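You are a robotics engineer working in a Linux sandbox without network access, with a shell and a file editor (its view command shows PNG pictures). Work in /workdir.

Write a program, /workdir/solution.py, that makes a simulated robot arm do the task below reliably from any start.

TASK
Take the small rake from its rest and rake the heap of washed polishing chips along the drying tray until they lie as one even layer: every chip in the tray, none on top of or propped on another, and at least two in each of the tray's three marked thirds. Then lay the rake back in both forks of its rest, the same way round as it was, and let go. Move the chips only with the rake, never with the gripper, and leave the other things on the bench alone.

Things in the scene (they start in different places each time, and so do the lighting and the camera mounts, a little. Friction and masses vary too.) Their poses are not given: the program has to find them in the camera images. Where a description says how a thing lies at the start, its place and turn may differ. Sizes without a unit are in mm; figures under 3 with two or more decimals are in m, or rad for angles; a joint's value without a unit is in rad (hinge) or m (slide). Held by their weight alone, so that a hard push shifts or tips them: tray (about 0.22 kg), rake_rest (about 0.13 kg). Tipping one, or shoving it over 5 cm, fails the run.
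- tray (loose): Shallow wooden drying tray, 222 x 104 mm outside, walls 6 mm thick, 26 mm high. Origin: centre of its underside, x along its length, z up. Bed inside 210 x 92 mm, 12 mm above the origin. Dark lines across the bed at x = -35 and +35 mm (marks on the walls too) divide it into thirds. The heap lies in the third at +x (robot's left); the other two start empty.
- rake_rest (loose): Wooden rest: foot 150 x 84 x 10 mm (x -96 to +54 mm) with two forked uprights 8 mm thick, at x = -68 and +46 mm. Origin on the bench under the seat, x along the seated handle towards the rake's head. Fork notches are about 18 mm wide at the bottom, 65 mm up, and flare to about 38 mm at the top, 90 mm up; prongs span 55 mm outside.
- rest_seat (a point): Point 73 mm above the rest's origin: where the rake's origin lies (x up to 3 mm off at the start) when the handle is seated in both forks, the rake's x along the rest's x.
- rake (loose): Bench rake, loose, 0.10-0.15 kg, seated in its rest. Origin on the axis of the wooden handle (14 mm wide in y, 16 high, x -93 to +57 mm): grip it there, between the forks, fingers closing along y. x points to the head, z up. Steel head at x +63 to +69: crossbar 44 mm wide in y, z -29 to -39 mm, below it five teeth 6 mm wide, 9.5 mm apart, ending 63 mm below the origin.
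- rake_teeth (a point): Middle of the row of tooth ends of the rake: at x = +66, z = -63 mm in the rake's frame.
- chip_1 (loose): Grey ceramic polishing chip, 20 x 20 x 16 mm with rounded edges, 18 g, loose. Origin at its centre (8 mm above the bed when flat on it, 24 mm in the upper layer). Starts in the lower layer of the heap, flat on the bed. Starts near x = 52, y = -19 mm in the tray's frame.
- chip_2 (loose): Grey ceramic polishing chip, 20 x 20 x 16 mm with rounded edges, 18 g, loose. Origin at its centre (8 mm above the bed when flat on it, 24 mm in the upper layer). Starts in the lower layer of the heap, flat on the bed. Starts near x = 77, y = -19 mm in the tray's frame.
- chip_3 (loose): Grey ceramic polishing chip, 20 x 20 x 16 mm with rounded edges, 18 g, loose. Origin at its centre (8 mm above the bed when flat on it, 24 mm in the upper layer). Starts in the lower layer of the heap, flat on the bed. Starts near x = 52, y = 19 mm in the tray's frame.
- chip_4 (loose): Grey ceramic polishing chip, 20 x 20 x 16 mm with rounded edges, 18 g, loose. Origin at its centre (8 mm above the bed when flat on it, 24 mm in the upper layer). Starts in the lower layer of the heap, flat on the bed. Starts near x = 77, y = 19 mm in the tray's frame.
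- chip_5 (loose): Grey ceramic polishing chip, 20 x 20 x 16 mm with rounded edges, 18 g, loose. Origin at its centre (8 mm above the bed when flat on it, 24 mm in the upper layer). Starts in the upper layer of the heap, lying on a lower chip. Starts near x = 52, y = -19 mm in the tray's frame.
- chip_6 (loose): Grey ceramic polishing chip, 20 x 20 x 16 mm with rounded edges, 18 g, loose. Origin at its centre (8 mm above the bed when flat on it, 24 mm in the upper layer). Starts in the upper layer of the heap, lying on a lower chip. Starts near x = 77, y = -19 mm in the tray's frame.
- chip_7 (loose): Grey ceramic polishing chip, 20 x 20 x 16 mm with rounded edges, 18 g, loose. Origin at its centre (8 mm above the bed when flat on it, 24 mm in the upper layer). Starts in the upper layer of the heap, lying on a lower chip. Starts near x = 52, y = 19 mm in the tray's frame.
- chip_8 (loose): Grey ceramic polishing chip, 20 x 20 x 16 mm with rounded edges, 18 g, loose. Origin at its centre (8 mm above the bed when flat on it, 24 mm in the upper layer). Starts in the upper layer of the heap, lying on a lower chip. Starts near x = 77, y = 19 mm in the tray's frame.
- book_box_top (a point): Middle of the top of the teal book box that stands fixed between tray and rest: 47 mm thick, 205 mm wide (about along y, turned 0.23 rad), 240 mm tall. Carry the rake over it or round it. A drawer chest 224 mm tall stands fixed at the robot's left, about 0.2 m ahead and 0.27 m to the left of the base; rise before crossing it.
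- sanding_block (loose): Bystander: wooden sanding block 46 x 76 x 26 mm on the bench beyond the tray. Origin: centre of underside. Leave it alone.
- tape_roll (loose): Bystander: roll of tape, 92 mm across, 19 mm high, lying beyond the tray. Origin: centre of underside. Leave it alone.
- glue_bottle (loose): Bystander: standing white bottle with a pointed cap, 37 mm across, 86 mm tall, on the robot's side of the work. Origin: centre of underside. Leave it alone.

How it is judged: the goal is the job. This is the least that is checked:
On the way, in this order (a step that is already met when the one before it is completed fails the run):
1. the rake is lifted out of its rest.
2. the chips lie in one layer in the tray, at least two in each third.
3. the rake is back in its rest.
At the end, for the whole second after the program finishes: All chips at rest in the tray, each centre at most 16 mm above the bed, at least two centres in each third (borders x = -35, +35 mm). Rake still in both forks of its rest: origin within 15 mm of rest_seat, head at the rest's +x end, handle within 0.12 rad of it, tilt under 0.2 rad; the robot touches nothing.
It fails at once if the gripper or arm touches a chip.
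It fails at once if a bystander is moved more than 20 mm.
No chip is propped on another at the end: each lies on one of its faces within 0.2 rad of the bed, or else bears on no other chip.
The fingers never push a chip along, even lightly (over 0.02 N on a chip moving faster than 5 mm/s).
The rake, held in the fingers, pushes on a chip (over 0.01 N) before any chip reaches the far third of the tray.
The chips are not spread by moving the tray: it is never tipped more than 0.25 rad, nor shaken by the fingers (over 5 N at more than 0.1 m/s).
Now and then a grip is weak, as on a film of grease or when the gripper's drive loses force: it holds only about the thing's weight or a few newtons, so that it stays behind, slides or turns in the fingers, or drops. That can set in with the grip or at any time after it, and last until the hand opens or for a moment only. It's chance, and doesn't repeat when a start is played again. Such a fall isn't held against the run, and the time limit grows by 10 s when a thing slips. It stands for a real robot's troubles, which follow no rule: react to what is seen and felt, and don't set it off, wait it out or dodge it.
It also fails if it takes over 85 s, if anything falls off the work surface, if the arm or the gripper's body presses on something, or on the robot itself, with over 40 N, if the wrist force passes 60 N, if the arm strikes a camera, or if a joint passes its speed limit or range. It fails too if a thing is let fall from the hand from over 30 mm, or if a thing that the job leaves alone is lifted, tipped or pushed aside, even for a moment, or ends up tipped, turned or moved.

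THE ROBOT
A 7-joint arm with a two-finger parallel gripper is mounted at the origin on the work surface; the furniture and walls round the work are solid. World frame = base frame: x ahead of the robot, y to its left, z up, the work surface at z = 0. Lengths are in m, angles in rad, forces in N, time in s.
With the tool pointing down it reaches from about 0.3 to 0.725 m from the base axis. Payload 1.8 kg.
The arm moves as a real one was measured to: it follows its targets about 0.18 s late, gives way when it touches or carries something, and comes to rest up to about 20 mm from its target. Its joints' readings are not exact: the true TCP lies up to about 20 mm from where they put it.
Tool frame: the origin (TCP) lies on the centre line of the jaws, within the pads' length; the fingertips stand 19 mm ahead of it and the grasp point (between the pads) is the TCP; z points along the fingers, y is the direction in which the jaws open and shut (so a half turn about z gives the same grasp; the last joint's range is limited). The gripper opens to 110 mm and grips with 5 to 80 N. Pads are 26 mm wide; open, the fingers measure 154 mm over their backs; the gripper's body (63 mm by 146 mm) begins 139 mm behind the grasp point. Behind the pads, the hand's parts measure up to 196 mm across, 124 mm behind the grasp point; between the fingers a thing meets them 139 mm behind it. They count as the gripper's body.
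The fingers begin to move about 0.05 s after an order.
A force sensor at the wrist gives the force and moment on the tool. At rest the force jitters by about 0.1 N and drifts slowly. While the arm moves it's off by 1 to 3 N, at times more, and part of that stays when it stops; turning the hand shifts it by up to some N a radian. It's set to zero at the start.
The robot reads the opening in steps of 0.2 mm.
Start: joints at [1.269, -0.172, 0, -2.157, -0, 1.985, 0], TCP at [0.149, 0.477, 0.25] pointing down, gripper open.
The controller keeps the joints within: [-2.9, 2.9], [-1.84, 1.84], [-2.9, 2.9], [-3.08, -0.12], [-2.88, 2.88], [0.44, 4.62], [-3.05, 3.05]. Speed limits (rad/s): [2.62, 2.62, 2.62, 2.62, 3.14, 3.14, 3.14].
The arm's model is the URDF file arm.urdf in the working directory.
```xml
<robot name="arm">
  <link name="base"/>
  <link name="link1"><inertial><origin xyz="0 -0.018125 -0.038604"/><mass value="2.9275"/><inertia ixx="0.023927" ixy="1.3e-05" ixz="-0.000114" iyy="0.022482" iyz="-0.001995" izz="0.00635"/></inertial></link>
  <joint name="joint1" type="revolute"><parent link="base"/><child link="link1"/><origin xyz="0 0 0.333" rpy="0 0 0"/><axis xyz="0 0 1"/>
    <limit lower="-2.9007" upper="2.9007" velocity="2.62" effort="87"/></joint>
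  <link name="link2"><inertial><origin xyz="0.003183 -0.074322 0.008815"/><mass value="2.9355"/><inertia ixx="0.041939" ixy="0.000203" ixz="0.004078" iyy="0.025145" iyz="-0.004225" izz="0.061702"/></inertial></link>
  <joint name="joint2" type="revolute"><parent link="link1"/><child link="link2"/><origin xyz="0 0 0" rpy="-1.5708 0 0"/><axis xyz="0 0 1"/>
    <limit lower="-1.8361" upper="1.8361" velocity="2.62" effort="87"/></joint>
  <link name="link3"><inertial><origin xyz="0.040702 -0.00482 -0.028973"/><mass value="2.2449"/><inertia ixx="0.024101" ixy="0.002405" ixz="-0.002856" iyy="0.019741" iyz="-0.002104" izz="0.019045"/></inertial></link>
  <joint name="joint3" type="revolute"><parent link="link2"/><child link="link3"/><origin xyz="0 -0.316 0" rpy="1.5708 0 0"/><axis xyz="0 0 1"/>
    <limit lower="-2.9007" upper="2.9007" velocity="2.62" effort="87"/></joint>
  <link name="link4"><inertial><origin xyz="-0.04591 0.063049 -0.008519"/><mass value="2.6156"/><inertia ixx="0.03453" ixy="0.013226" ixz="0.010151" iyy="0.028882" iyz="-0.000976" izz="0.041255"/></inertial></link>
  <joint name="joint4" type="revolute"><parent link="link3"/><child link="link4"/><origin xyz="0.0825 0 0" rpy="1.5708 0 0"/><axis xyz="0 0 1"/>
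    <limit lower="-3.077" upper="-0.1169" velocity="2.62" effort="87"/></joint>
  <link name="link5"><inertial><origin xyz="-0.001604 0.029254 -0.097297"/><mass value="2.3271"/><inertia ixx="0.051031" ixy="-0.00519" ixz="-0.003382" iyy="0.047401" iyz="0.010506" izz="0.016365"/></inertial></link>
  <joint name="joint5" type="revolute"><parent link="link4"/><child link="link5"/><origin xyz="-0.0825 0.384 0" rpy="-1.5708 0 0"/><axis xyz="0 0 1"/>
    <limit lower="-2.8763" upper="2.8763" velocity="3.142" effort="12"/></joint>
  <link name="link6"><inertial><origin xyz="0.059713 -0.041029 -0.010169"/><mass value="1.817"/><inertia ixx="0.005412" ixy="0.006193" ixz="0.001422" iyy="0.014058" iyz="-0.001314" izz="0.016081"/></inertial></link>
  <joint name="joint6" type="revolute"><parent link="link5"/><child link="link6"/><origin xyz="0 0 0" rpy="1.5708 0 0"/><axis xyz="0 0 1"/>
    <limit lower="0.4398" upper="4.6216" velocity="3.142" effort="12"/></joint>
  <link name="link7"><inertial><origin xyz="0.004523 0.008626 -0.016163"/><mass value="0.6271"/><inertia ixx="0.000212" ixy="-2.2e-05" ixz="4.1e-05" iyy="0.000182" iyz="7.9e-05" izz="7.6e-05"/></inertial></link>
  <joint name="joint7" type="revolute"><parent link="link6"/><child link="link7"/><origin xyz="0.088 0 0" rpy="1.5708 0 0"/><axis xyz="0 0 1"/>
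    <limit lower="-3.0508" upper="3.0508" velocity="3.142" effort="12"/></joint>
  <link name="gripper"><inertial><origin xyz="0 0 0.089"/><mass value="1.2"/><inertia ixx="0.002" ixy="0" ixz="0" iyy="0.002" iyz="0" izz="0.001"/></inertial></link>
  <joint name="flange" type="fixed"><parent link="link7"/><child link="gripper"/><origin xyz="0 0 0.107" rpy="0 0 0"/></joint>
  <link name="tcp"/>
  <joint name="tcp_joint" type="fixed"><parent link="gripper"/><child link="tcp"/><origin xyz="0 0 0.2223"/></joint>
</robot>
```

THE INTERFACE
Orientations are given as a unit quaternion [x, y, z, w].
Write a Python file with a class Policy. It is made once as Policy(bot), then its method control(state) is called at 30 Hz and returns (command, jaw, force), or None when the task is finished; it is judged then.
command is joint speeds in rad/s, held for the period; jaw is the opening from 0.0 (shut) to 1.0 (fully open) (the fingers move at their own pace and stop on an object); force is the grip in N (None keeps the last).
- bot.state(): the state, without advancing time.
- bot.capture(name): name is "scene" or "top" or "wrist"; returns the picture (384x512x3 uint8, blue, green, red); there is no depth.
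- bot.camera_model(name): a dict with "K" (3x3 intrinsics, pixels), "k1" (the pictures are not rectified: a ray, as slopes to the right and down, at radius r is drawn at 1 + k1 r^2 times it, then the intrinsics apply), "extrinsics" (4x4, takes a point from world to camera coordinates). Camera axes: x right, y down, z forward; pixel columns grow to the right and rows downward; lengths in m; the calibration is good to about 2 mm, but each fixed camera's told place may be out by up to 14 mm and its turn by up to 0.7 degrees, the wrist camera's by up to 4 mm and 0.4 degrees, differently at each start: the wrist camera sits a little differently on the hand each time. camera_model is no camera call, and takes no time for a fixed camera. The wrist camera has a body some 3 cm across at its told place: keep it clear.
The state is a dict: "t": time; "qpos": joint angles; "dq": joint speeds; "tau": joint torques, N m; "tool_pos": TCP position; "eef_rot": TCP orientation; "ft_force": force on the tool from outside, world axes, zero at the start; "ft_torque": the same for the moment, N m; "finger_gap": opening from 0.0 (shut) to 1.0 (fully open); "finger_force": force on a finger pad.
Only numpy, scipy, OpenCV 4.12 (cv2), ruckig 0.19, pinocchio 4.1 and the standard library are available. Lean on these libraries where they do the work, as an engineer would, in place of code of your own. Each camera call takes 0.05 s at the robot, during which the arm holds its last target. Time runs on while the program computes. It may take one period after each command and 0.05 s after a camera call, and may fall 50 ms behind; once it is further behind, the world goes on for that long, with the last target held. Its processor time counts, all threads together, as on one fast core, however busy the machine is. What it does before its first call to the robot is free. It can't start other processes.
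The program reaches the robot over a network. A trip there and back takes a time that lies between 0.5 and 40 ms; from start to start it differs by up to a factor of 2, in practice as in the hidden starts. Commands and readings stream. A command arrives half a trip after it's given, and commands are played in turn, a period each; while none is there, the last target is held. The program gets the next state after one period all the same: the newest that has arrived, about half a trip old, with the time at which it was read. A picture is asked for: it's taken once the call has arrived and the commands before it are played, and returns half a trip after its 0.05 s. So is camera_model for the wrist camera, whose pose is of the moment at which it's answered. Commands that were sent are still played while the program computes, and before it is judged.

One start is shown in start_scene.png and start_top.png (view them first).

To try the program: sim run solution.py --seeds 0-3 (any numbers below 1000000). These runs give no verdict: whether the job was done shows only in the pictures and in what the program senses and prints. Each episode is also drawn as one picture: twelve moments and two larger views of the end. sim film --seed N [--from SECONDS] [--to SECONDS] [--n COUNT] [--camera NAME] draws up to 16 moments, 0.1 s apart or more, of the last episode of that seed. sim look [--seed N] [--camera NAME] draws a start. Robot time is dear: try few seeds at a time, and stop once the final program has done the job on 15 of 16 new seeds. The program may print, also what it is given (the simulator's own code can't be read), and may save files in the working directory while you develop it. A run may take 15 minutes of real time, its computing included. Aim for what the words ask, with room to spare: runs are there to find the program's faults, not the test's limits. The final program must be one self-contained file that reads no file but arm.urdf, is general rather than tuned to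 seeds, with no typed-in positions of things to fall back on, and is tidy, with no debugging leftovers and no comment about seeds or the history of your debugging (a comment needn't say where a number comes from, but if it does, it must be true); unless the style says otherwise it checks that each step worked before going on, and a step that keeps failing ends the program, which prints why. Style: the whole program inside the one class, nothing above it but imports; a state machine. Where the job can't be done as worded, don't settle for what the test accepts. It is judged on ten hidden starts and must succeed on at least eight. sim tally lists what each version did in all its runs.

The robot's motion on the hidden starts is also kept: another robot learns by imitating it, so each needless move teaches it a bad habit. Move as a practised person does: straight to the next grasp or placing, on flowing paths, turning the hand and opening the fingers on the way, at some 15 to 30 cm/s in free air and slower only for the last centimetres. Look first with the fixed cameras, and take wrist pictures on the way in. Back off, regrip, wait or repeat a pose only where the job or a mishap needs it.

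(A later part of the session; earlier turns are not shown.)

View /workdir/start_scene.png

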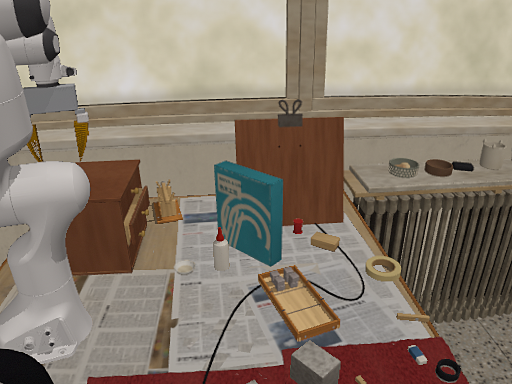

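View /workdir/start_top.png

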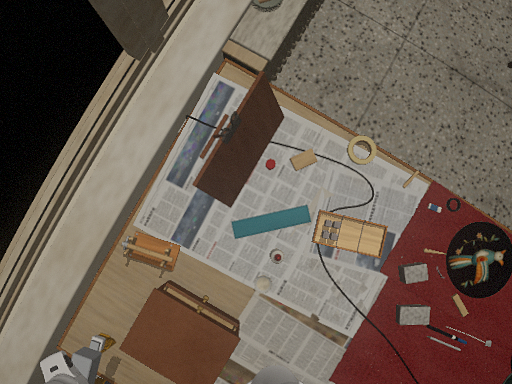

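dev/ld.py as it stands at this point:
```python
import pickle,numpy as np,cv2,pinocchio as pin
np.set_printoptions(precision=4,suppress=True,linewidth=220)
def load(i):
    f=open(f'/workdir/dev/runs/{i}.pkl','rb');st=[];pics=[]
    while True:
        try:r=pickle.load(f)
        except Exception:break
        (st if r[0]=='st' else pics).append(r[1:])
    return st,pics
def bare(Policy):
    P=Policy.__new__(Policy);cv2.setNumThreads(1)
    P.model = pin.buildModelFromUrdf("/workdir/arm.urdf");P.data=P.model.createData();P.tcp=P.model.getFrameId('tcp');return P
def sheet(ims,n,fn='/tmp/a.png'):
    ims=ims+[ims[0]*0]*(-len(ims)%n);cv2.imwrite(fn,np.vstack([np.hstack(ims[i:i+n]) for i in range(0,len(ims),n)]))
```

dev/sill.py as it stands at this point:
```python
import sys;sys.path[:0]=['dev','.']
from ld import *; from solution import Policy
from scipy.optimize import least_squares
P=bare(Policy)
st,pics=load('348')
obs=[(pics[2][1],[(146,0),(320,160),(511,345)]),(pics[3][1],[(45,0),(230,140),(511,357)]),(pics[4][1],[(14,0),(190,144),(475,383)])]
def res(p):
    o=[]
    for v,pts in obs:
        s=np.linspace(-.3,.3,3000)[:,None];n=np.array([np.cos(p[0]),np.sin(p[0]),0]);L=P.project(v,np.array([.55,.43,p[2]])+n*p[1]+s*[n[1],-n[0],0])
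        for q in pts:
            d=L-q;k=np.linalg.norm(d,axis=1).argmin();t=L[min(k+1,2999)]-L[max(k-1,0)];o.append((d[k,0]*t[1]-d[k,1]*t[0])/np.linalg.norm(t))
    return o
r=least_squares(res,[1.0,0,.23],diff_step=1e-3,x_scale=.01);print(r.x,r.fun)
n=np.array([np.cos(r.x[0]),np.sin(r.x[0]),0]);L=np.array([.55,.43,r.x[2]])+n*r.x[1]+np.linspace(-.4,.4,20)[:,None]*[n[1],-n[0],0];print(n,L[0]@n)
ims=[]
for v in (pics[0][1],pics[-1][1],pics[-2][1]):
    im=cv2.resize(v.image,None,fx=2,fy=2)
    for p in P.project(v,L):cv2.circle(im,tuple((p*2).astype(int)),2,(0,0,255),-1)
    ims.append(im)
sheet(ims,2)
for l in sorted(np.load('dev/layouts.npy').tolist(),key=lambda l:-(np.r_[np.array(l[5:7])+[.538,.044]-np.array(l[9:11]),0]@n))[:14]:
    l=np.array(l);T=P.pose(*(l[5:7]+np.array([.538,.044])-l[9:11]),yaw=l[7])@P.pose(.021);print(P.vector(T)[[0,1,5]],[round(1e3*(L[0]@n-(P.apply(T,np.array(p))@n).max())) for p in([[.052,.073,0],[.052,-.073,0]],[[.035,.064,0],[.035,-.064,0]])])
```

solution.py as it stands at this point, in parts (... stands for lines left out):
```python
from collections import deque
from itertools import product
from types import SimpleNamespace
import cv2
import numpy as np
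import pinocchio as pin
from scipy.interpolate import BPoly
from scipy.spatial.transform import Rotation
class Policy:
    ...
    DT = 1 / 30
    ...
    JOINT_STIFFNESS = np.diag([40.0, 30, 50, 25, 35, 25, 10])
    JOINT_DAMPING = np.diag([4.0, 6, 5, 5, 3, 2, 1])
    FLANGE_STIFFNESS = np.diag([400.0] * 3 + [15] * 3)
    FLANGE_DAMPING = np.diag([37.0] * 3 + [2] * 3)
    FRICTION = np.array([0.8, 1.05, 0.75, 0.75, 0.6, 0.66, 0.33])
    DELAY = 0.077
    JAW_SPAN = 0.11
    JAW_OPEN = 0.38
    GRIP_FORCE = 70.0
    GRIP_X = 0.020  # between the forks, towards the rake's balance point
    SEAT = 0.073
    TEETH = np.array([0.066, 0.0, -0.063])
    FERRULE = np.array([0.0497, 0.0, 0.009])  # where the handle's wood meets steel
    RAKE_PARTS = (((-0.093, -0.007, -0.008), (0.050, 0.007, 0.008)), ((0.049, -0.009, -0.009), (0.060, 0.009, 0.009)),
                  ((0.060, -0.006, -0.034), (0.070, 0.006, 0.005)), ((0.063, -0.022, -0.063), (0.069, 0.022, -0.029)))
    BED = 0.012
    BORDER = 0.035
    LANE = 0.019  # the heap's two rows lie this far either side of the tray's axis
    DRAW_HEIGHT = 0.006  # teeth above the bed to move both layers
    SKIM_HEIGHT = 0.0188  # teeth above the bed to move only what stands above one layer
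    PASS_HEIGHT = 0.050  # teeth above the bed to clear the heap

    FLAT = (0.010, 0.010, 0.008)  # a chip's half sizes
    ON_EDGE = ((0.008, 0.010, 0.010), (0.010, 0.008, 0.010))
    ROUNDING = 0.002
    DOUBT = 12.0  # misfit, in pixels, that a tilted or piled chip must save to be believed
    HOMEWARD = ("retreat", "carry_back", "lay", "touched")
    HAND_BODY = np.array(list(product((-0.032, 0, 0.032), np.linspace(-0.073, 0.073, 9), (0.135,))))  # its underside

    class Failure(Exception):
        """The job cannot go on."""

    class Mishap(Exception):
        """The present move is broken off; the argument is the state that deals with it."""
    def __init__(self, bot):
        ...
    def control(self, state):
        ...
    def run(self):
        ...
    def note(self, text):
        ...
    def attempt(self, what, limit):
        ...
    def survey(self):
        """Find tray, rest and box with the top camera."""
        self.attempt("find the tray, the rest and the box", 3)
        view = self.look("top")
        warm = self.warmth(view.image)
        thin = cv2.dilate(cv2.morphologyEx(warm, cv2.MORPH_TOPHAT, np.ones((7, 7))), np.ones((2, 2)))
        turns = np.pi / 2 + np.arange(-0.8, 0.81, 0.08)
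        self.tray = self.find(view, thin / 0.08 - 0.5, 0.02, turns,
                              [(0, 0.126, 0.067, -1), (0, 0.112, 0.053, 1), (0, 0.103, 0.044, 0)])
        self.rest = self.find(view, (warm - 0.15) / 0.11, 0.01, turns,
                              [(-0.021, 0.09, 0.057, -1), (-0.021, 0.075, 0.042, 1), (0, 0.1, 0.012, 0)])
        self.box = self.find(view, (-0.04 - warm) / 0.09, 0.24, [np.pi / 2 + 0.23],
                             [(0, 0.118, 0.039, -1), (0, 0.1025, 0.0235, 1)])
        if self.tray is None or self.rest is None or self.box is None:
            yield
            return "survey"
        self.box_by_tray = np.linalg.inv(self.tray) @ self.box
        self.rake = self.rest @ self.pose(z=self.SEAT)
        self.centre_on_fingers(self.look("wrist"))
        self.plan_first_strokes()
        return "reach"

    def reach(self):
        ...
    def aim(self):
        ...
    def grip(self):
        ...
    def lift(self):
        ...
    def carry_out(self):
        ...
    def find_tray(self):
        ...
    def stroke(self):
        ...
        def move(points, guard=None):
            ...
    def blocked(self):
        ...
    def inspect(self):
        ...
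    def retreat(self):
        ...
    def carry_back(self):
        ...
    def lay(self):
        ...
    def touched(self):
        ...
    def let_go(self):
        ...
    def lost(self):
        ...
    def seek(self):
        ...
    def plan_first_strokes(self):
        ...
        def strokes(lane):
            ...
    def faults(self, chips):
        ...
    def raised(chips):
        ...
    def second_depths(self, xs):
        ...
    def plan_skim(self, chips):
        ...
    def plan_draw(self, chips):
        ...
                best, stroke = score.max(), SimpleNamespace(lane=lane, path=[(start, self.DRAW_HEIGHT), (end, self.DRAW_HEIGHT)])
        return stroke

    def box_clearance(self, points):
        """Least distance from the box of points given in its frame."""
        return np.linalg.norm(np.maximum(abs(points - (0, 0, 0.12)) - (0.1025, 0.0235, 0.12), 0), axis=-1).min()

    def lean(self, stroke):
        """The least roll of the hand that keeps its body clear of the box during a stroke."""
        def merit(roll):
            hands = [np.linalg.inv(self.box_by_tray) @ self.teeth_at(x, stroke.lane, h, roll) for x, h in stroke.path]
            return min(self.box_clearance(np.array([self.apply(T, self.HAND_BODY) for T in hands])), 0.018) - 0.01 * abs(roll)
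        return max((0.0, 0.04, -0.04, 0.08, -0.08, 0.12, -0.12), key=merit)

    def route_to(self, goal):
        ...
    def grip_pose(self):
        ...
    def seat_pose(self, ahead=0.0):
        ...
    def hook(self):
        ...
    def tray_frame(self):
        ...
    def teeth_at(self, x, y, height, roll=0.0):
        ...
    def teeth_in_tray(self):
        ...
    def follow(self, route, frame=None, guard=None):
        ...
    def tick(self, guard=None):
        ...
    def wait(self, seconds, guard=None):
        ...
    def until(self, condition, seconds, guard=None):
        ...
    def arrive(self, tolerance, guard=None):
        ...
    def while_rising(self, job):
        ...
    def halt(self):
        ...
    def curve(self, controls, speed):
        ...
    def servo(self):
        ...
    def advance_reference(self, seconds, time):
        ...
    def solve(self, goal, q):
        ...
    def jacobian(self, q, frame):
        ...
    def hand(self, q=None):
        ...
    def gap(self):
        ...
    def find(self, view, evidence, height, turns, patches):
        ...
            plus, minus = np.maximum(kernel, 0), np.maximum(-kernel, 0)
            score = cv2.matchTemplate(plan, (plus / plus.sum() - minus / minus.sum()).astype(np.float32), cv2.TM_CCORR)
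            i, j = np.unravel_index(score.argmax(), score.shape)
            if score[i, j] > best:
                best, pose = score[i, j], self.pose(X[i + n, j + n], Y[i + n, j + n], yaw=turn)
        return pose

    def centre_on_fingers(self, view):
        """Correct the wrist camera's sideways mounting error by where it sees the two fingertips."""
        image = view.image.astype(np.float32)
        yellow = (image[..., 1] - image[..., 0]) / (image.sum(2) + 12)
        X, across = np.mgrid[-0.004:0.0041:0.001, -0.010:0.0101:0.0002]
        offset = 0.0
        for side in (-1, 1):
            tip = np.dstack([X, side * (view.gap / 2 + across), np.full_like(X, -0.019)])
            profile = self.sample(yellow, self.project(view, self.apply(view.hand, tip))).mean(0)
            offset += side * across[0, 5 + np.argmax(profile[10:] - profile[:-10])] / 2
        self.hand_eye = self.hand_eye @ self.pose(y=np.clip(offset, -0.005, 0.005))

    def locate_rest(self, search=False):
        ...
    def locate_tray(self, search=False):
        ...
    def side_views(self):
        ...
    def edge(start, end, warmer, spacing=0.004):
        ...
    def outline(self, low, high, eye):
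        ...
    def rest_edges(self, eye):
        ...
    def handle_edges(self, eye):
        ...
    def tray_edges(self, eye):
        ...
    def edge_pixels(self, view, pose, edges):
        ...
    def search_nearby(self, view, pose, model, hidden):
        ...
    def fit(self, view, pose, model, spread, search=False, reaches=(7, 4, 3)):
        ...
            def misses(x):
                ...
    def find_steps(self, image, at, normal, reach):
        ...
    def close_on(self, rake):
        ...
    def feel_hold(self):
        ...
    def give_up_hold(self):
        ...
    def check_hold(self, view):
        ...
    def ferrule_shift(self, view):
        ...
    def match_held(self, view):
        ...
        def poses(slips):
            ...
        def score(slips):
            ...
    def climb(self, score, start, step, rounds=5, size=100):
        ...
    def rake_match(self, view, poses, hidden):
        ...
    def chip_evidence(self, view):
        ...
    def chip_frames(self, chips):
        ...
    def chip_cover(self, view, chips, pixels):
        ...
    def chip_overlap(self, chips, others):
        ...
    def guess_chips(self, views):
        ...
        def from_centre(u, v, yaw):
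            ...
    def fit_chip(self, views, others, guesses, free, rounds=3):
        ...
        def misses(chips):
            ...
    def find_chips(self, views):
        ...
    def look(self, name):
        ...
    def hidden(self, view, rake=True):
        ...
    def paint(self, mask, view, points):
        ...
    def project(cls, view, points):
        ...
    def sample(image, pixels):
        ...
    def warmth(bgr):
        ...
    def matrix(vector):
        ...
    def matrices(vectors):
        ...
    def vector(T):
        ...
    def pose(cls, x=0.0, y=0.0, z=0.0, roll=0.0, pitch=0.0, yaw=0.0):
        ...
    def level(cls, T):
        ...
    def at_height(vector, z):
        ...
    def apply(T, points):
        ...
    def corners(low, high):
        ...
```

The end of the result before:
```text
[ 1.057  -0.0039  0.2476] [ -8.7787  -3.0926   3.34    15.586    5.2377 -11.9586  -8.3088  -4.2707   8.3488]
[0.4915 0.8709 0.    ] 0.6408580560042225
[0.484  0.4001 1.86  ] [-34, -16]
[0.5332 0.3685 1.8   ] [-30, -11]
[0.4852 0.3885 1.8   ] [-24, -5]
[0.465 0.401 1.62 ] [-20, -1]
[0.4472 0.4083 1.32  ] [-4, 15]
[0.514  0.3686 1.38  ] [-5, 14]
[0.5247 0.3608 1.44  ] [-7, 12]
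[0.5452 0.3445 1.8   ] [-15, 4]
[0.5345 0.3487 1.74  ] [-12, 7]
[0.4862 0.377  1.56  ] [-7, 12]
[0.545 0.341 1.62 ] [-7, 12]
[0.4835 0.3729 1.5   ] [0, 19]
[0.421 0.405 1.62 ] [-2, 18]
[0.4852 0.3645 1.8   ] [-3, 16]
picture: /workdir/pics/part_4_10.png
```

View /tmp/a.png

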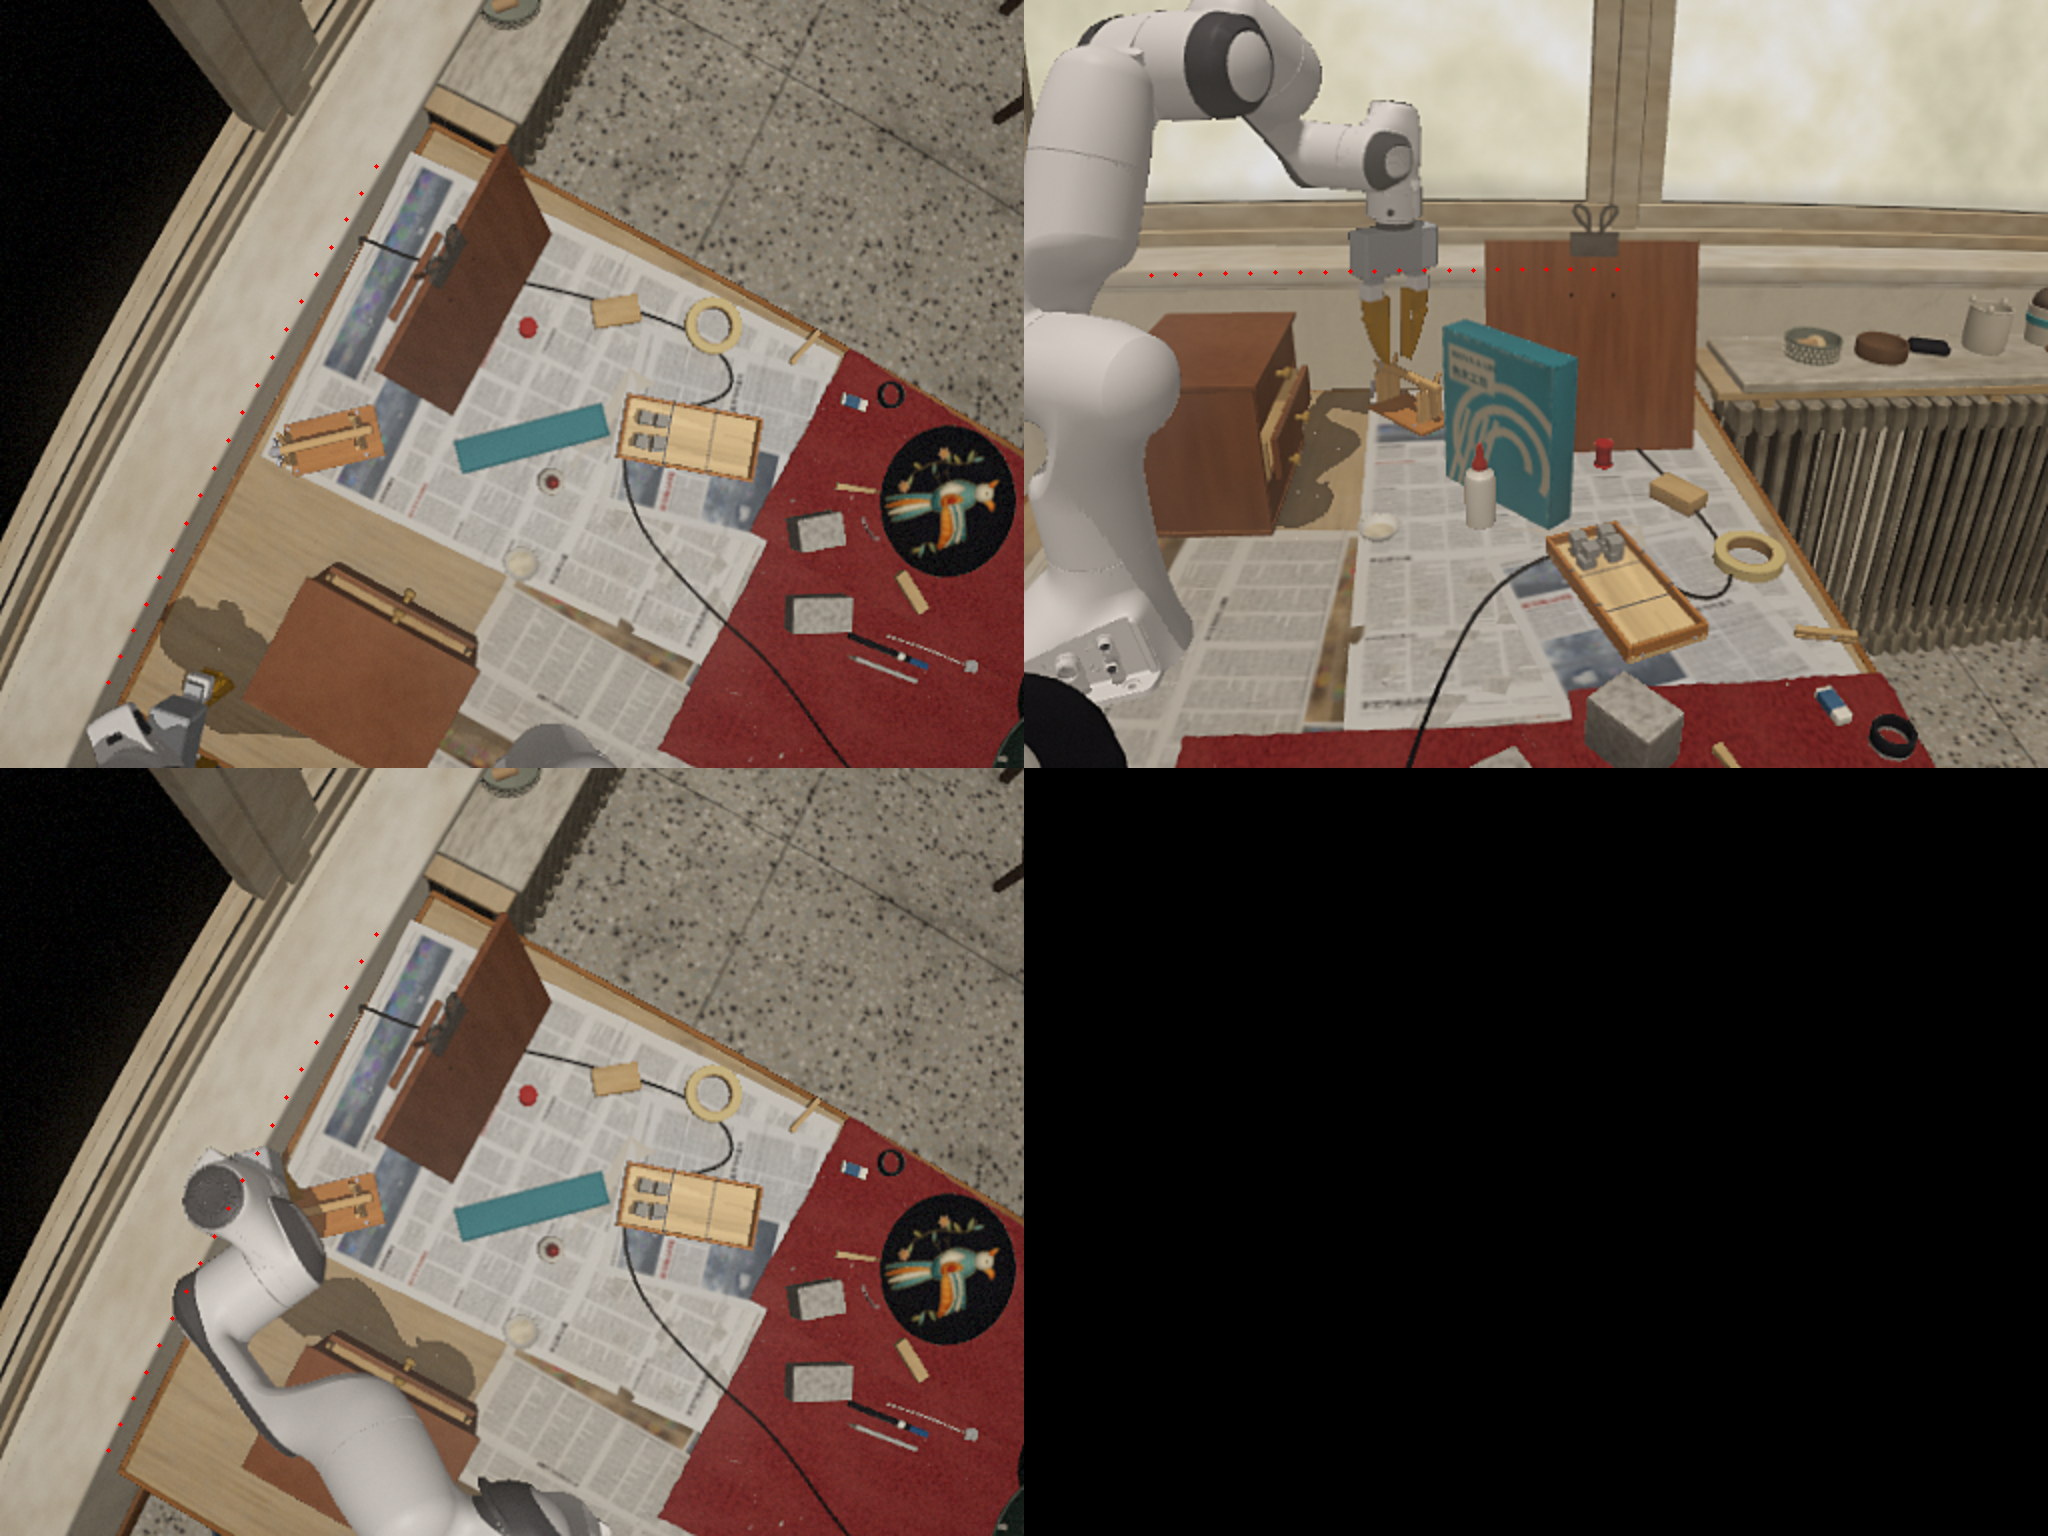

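```bash
cd /workdir; cat > dev/clear2.py <<'E'
import sys;sys.path[:0]=['dev','.']
from ld import *; from solution import Policy
from itertools import product
P=bare(Policy);L=np.load('dev/layouts.npy');n=np.array([.4915,.8709,0]);t=np.array([.8709,-.4915,0])
body=np.array(list(product((-.032,0,.032),np.linspace(-.073,.073,13),(.139,.16,.18))));cam=np.array([.079,0,.2026])
box=P.pose(.538,.044,yaw=1.8);C=np.array([.361,.352,0])
rows=[]
for l in L:
    T=P.pose(*(l[5:7]+np.array([.538,.044])-l[9:11]),.073,yaw=l[7])@P.pose(.041);r=[]
    for p in (0,.1,.2,.3,.4):
        H=T@P.pose(pitch=-p);b=P.apply(H,body);c=P.apply(H,cam)
        sill=np.maximum(.654-b@n,b[:,2]-.255).min();cs=np.hypot(max(.654-c@n,0),max(c[2]-.255,0))-.015
        ch=np.maximum(np.maximum((b-C)@n,(b-C)@t),b[:,2]-.224).min()
        r.append([sill,cs,ch,P.box_clearance(P.apply(np.linalg.inv(box),b))])
    rows.append(r)
R=np.array(rows)*1e3;print(np.percentile(R,[0,5,20],axis=0).round().transpose(1,2,0).reshape(5,-1))
for k in np.argsort(R.min(2).max(1))[:8]:print(k+1,R[k].round().astype(int).tolist())
for k in np.argsort(R[:,2,2])[:5]:print(k+1,R[k].round().astype(int).tolist())
E
python dev/clear2.py; python - <<'E'
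import sys,pickle;sys.path[:0]=['dev','.']
from ld import *; from solution import Policy
from types import SimpleNamespace as N
P=bare(Policy);m=pickle.load(open('dev/p0_0.pkl','rb'))['top'][1];o=[]
for s in (1,2,3,4,11,20,23,64,28,41,30,34):
    v=N(image=cv2.imread(f'dev/top/{s}.png'),K=m['K'],k1=m['k1'],T=m['extrinsics']);X,Y=np.mgrid[.8:.15:-.003,.7:0.1:-.003]
    im=P.sample(v.image,P.project(v,np.dstack([X,Y,X*0+.25])));o+=[im,cv2.cvtColor(np.clip(P.warmth(im)*600+30,0,255).astype('u1'),8)]
sheet(o,8)
E
```

View /tmp/a.png

```text
[[-21.  -4.  13.   6.   6.   8.  -1.   2.  20.  49.  96. 138.]
 [-11.   7.  25.  13.  15.  24.  -1.   4.  15.  38.  81. 122.]
 [ -1.  18.  37.  25.  28.  41.  -3.   2.  16.  30.  65. 106.]
 [  9.  29.  50.  40.  43.  59.  -7.  -0.  17.  15.  49.  90.]
 [ 18.  41.  64.  53.  60.  77.  -3.  -0.  20.  10.  38.  74.]]
13 [[110, 66, -1, 137], [124, 88, -1, 122], [138, 109, 1, 107], [152, 130, -2, 93], [165, 151, 1, 80]]
17 [[32, 27, 1, 222], [44, 45, 7, 204], [55, 63, 4, 187], [67, 80, 4, 170], [78, 97, 7, 155]]
34 [[10, 22, 10, 259], [20, 37, 1, 242], [30, 53, 5, 224], [40, 67, 2, 208], [50, 81, 2, 192]]
38 [[70, 52, 2, 174], [82, 71, 6, 157], [95, 91, 5, 139], [107, 109, 5, 123], [119, 128, 11, 108]]
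41 [[11, 8, 26, 251], [23, 24, 13, 234], [35, 41, 0, 216], [47, 58, -7, 200], [59, 75, -2, 184]]
44 [[38, 15, 18, 209], [51, 34, 5, 192], [64, 53, -3, 176], [77, 72, 2, 160], [90, 91, -2, 145]]
26 [[43, 15, 20, 191], [56, 34, 10, 174], [70, 54, 14, 157], [83, 74, 11, 142], [97, 93, 13, 127]]
54 [[55, 20, 15, 184], [69, 41, 2, 168], [82, 61, 4, 153], [96, 81, 2, 138], [110, 101, 2, 124]]
44 [[38, 15, 18, 209], [51, 34, 5, 192], [64, 53, -3, 176], [77, 72, 2, 160], [90, 91, -2, 145]]
41 [[11, 8, 26, 251], [23, 24, 13, 234], [35, 41, 0, 216], [47, 58, -7, 200], [59, 75, -2, 184]]
65 [[40, 9, 31, 204], [53, 28, 15, 188], [67, 48, 1, 173], [81, 67, -6, 158], [94, 87, -3, 144]]
13 [[110, 66, -1, 137], [124, 88, -1, 122], [138, 109, 1, 107], [152, 130, -2, 93], [165, 151, 1, 80]]
54 [[55, 20, 15, 184], [69, 41, 2, 168], [82, 61, 4, 153], [96, 81, 2, 138], [110, 101, 2, 124]]
```

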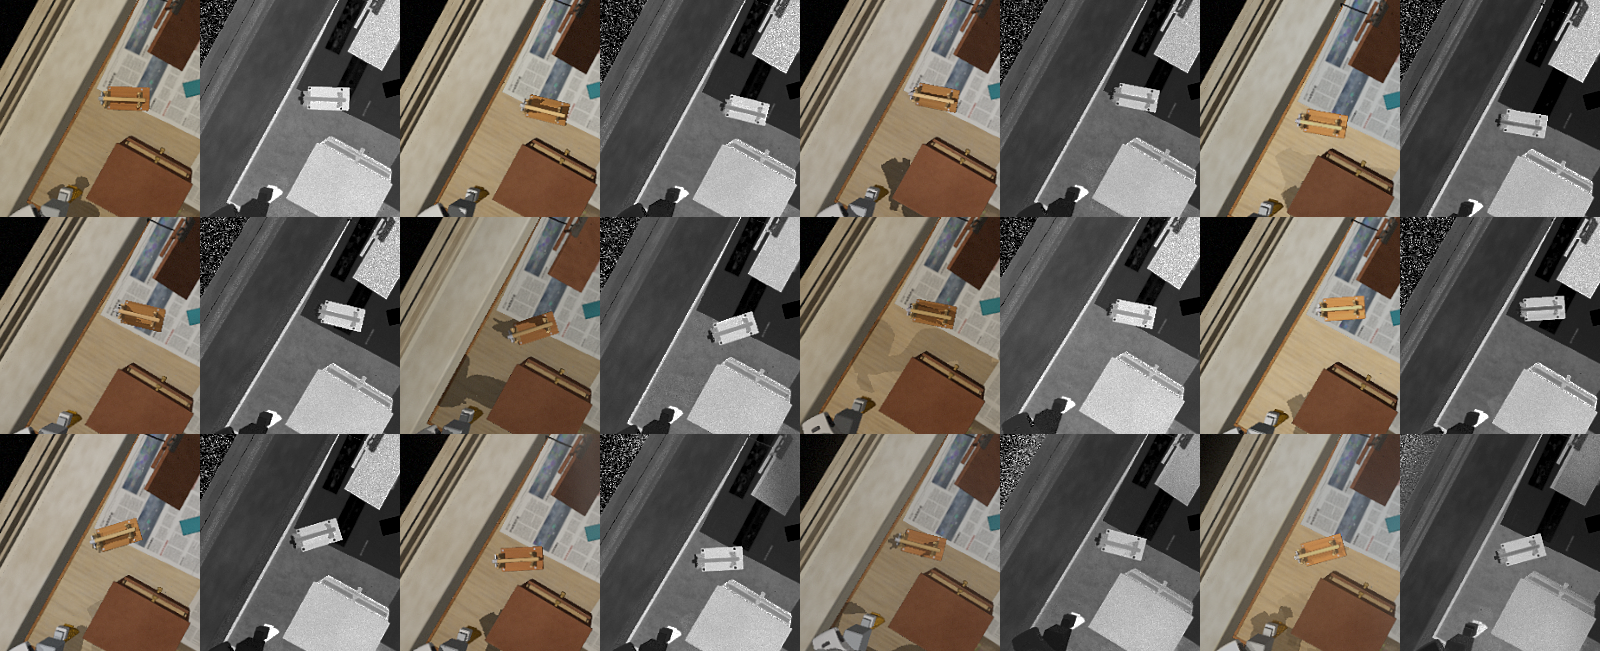

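```bash
cd /workdir; python - <<'E'
s=open('solution.py').read()
def between(a,b,new):
    global s
    i=s.index(a); j=s.index(b,i); s=s[:i]+new+s[j:]
def rep(a,b):
    global s
    assert s.count(a)==1,(a,s.count(a)); s=s.replace(a,b)
rep('''        self.box_by_tray = np.linalg.inv(self.tray) @ self.box
''','''        self.box_by_tray = np.linalg.inv(self.tray) @ self.box
        self.find_furniture(view, warm, thin)
        self.choose_posture(0.016)
''')
rep('''    def centre_on_fingers(self''','''    def find_furniture(self, view, warm, thin):
        """Map, in the rest's frame, what could stop the hand there: the window sill and tall brown things like the chest."""
        X, Y = np.mgrid[-self.MAP_REACH:self.MAP_REACH:self.MAP_STEP, -self.MAP_REACH:self.MAP_REACH:self.MAP_STEP]

        def plan(image, z):
            return self.sample(image, self.project(view, self.apply(self.rest, np.dstack([X, Y, np.full_like(X, z)]))))
        brown = cv2.morphologyEx((cv2.blur(warm, (3, 3)) > 0.2).astype(np.uint8), cv2.MORPH_OPEN, np.ones((7, 7), np.uint8))
        brown[self.paint(0 * brown, view, self.apply(self.rest, self.corners((-0.11, -0.055, 0), (0.07, 0.055, 0.03)))) > 0] = 0
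        footprint = plan(brown, 0.0) & plan(brown, self.CHEST_HEIGHT)  # an upright thing is seen at both heights
        self.chest_distance = self.MAP_STEP * np.minimum(cv2.distanceTransform(1 - footprint, cv2.DIST_L2, 5), 100)

        trim = (plan(thin, 0.0) > 0.1) & (plan(view.image, 0.0).max(2) > 35)  # the strip along the bench's back edge
        lines = []
        for angle in np.arange(-1.1, 1.1, 0.015):
            votes, bins = np.histogram(X[trim] * np.cos(angle) + Y[trim] * np.sin(angle), np.arange(0.06, self.MAP_REACH, 0.002))
            votes = np.convolve(votes, (1, 2, 3, 2, 1), "same")
            lines.append((votes.max(), angle, bins[votes.argmax()]))
        _, angle, distance = max(lines)
        self.sill_normal, self.sill_distance = np.array([np.cos(angle), np.sin(angle), 0]), distance - self.SILL_OVERHANG

    def centre_on_fingers(self''')
rep('''    def lean(self, stroke):''','''    def choose_posture(self, margin):
        """The least roll and pitch of the hand at the rest that keep its body and camera a margin from sill and chest."""
        def merit(posture):
            hand = self.pose(self.GRIP_X, 0, self.SEAT, roll=posture[0]) @ self.pose(pitch=posture[1])
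            body, camera = self.apply(hand, self.HAND_BODY), self.apply(hand, np.linalg.inv(self.hand_eye)[:3, 3])
            i, j = np.round((body[:, :2].T + self.MAP_REACH) / self.MAP_STEP).astype(int)
            beside_sill, above_sill = self.sill_distance - camera @ self.sill_normal, camera[2] - self.SILL_HEIGHT
            clearance = min(np.maximum(self.chest_distance[i, j], body[:, 2] - self.CHEST_HEIGHT).min(),
                            self.sill_distance - (body @ self.sill_normal).max(),
                            np.hypot(max(beside_sill, 0), max(above_sill, 0)) - 0.015)
            return min(clearance, margin) - 0.03 * abs(posture[0]) - 0.005 * abs(posture[1])
        self.posture = max(product((0.0, 0.04, -0.04, 0.08, -0.08, 0.11, -0.11), np.arange(2, -9, -1) * 0.05), key=merit)

    def off_sill(self):
        """A shift away from the sill, for the rake's head and the fingers to pass its edge with room."""
        room = self.sill_distance - (self.corners(*self.RAKE_PARTS[-1]) @ self.sill_normal).max()
        return self.pose(*-self.rest[:3, :3] @ self.sill_normal * np.clip(0.04 - room, 0, 0.035))

    def lean(self, stroke):''')
rep('''    FLAT = (''','''    CHEST_HEIGHT = 0.224
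    SILL_HEIGHT = 0.255
    SILL_OVERHANG = 0.030  # how far the window sill juts out over the bench's back edge
    MAP_REACH, MAP_STEP = 0.36, 0.003

    FLAT = (''')
rep("np.linspace(-0.073, 0.073, 9), (0.135,)","np.linspace(-0.073, 0.073, 13), (0.139,)")
open('solution.py','w').write(s)
E
cat > dev/t_furn.py <<'E'
import sys,pickle,time;sys.path[:0]=['dev','.']
from ld import *; from solution import Policy
from types import SimpleNamespace as N
from itertools import product
P=bare(Policy);d=pickle.load(open('dev/p0_0.pkl','rb'));m=d['top'][1];P.hand_eye=d['wrist'][1]['extrinsics']@P.hand(d['state']['qpos']);P.tries={};P.held=None
P.centre_on_fingers=lambda v:0
n=np.array([.4915,.8709,0]);t=np.array([.8709,-.4915,0]);C=np.array([.361,.352,0]);rows=[];o=[]
for s in range(1,71):
    v=N(image=cv2.imread(f'dev/top/{s}.png'),K=m['K'],k1=m['k1'],T=m['extrinsics']);P.look=lambda n:v;P.tries={};t0=time.process_time()
    for _ in P.survey():pass
    t0=time.process_time()-t0;T=P.pose(*(np.array([.538,.044])-P.box[:2,3]))@P.rest;nn=T[:3,:3]@P.sill_normal
    H=T@P.pose(.02,0,.073,P.posture[0])@P.pose(pitch=P.posture[1]);b=P.apply(H,P.HAND_BODY)
    rows.append([s,np.arctan2(nn[1],nn[0]),(T[:3,3]+nn*P.sill_distance)@n,*P.posture,(.654-b@n).min(),np.maximum(np.maximum((b-C)@n,(b-C)@t),b[:,2]-.224).min(),t0])
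    if s in(13,17,34,41,44,54,28,10):o.append(cv2.resize(np.clip(P.chest_distance*4000,0,255).astype('u1'),None,fx=2,fy=2))
R=np.array(rows);print(np.percentile(R,[0,10,50,90,100],axis=0));print(R[(R[:,3]!=0)|(R[:,4]!=0)|(R[:,6]<.015)]);sheet(o,4)
E
python dev/t_furn.py; python - <<'E'
import sys;sys.path[:0]=['dev','.']
from ld import *; from solution import Policy
P=bare(Policy);st,pics=load('348');v=pics[0][1];P.look=lambda n:v;P.tries={};P.held=None;P.centre_on_fingers=lambda v:0;P.hand_eye=pics[1][1].T@pics[1][1].hand
for _ in P.survey():pass
print(P.sill_normal,P.sill_distance,P.posture,'wrist-measured',.6409-np.array([.5411,.3493])@[.4915,.8709])
st,pics=load('f48');t,v,i=[p for p in pics if abs(p[0]-15.57)<.02][0];P.held=i['held']
for se in(0,1):
  T=P.fit(v,i['tray'],P.tray_edges,(.03,.03,.02,.005,.005,.2),se);print(P.dbg,T is None or P.vector(T),P.vector(i['tray']))
im=cv2.resize(v.image,None,fx=3,fy=3,interpolation=cv2.INTER_CUBIC);T=i['tray']
for p in P.project(v,P.apply(T,P.tray_edges(np.linalg.inv(v.T@T)[:3,3])[:,0])): cv2.circle(im,tuple(np.round(p*3+1).astype(int)),1,(0,255,0),-1)
w=cv2.resize(cv2.cvtColor(np.clip(P.warmth(v.image)*800+20,0,255).astype('u1'),8),None,fx=3,fy=3)
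cv2.imwrite('/tmp/b.png',np.hstack([im[:900,500:1050],w[:900,500:1050]]))
E
```

View /tmp/a.png

View /tmp/b.png

```text
[[ 1.      1.0158  0.637   0.     -0.4     0.0105 -0.0056  0.0705]
 [ 7.9     1.0258  0.6411  0.     -0.155   0.0253  0.0102  0.0758]
 [35.5     1.0508  0.6478  0.      0.      0.0479  0.0324  0.0805]
 [63.1     1.0758  0.6544  0.      0.      0.1028  0.0757  0.0847]
 [70.      1.0858  0.6616  0.      0.      0.2022  0.1095  0.0898]]
[[ 1.      1.0708  0.6535  0.     -0.1     0.0176  0.042   0.0842]
 [ 3.      1.0708  0.6415  0.     -0.15    0.049   0.0526  0.0765]
 [ 4.      1.0758  0.6496  0.     -0.1     0.0415  0.0182  0.0754]
 [ 6.      1.0308  0.6493  0.     -0.1     0.0378  0.0816  0.0774]
 [ 7.      1.0708  0.6602  0.     -0.2     0.0105  0.0401  0.0807]
 [ 8.      1.0658  0.6485  0.     -0.05    0.04    0.0583  0.081 ]
 [ 9.      1.0408  0.6426  0.     -0.3     0.0325  0.1095  0.0841]
 [10.      1.0708  0.6474  0.     -0.4     0.026   0.0982  0.0767]
 [11.      1.0408  0.6543  0.     -0.1     0.0454  0.0755  0.0844]
 [13.      1.0708  0.6449  0.      0.      0.1053 -0.0056  0.0705]
 [15.      1.0508  0.6499  0.      0.      0.1922  0.0051  0.071 ]
 [17.      1.0608  0.6542  0.      0.      0.0359  0.0006  0.0785]
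 [19.      1.0708  0.6415  0.     -0.3     0.0323  0.0319  0.0742]
 [23.      1.0158  0.6544  0.     -0.05    0.044   0.0571  0.0845]
 [26.      1.0458  0.6428  0.     -0.05    0.0536  0.0104  0.0756]
 [28.      1.0758  0.6485  0.     -0.4     0.0225  0.04    0.0816]
 [29.      1.0508  0.6451  0.     -0.15    0.0322  0.0428  0.0798]
 [30.      1.0258  0.6496  0.     -0.15    0.0369  0.0327  0.0759]
 [31.      1.0408  0.652   0.     -0.15    0.0286  0.0669  0.0813]
 [34.      1.0858  0.6434  0.     -0.15    0.0261 -0.0001  0.0817]
 [36.      1.0558  0.6405  0.     -0.2     0.0342  0.0377  0.0771]
 [37.      1.0358  0.6542  0.     -0.05    0.0556  0.0236  0.0828]
 [38.      1.0408  0.6481  0.      0.      0.0667  0.0037  0.0783]
 [41.      1.0308  0.6497  0.     -0.1     0.0219  0.0136  0.0815]
 [43.      1.0658  0.6477  0.     -0.15    0.0256  0.0717  0.0827]
 [44.      1.0508  0.6464  0.     -0.05    0.042   0.0086  0.0785]
 [46.      1.0658  0.6476  0.     -0.15    0.0228  0.0774  0.0843]
 [47.      1.0858  0.6429  0.      0.      0.0632  0.0119  0.0898]
 [48.      1.0758  0.6412  0.     -0.05    0.0326  0.0331  0.082 ]
 [49.      1.0158  0.6535  0.     -0.05    0.0201  0.101   0.0784]
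 [54.      1.0408  0.646   0.      0.      0.0582  0.0108  0.0779]
 [56.      1.0808  0.6441  0.     -0.1     0.0468  0.0231  0.0854]
 [57.      1.0508  0.6414  0.     -0.1     0.0314  0.058   0.0845]
 [63.      1.0458  0.6453  0.      0.      0.1086  0.0108  0.082 ]
 [64.      1.0458  0.6465  0.     -0.2     0.027   0.0886  0.0809]
 [65.      1.0558  0.6492  0.     -0.1     0.0505  0.0188  0.0815]
 [66.      1.0558  0.6432  0.      0.      0.0996 -0.0004  0.0818]]
[ 0.7179 -0.6961  0.    ] 0.06400000000000003 (0.0, np.float64(-0.4)) wrist-measured 0.07074398000000004
(np.int64(49), np.int64(78), np.int64(75), np.int64(156)) True [ 0.6158 -0.2576  0.0084  0.0001  0.0037  1.7574]
(np.int64(49), np.int64(78), np.int64(75), np.int64(156)) True [ 0.6158 -0.2576  0.0084  0.0001  0.0037  1.7574]
```

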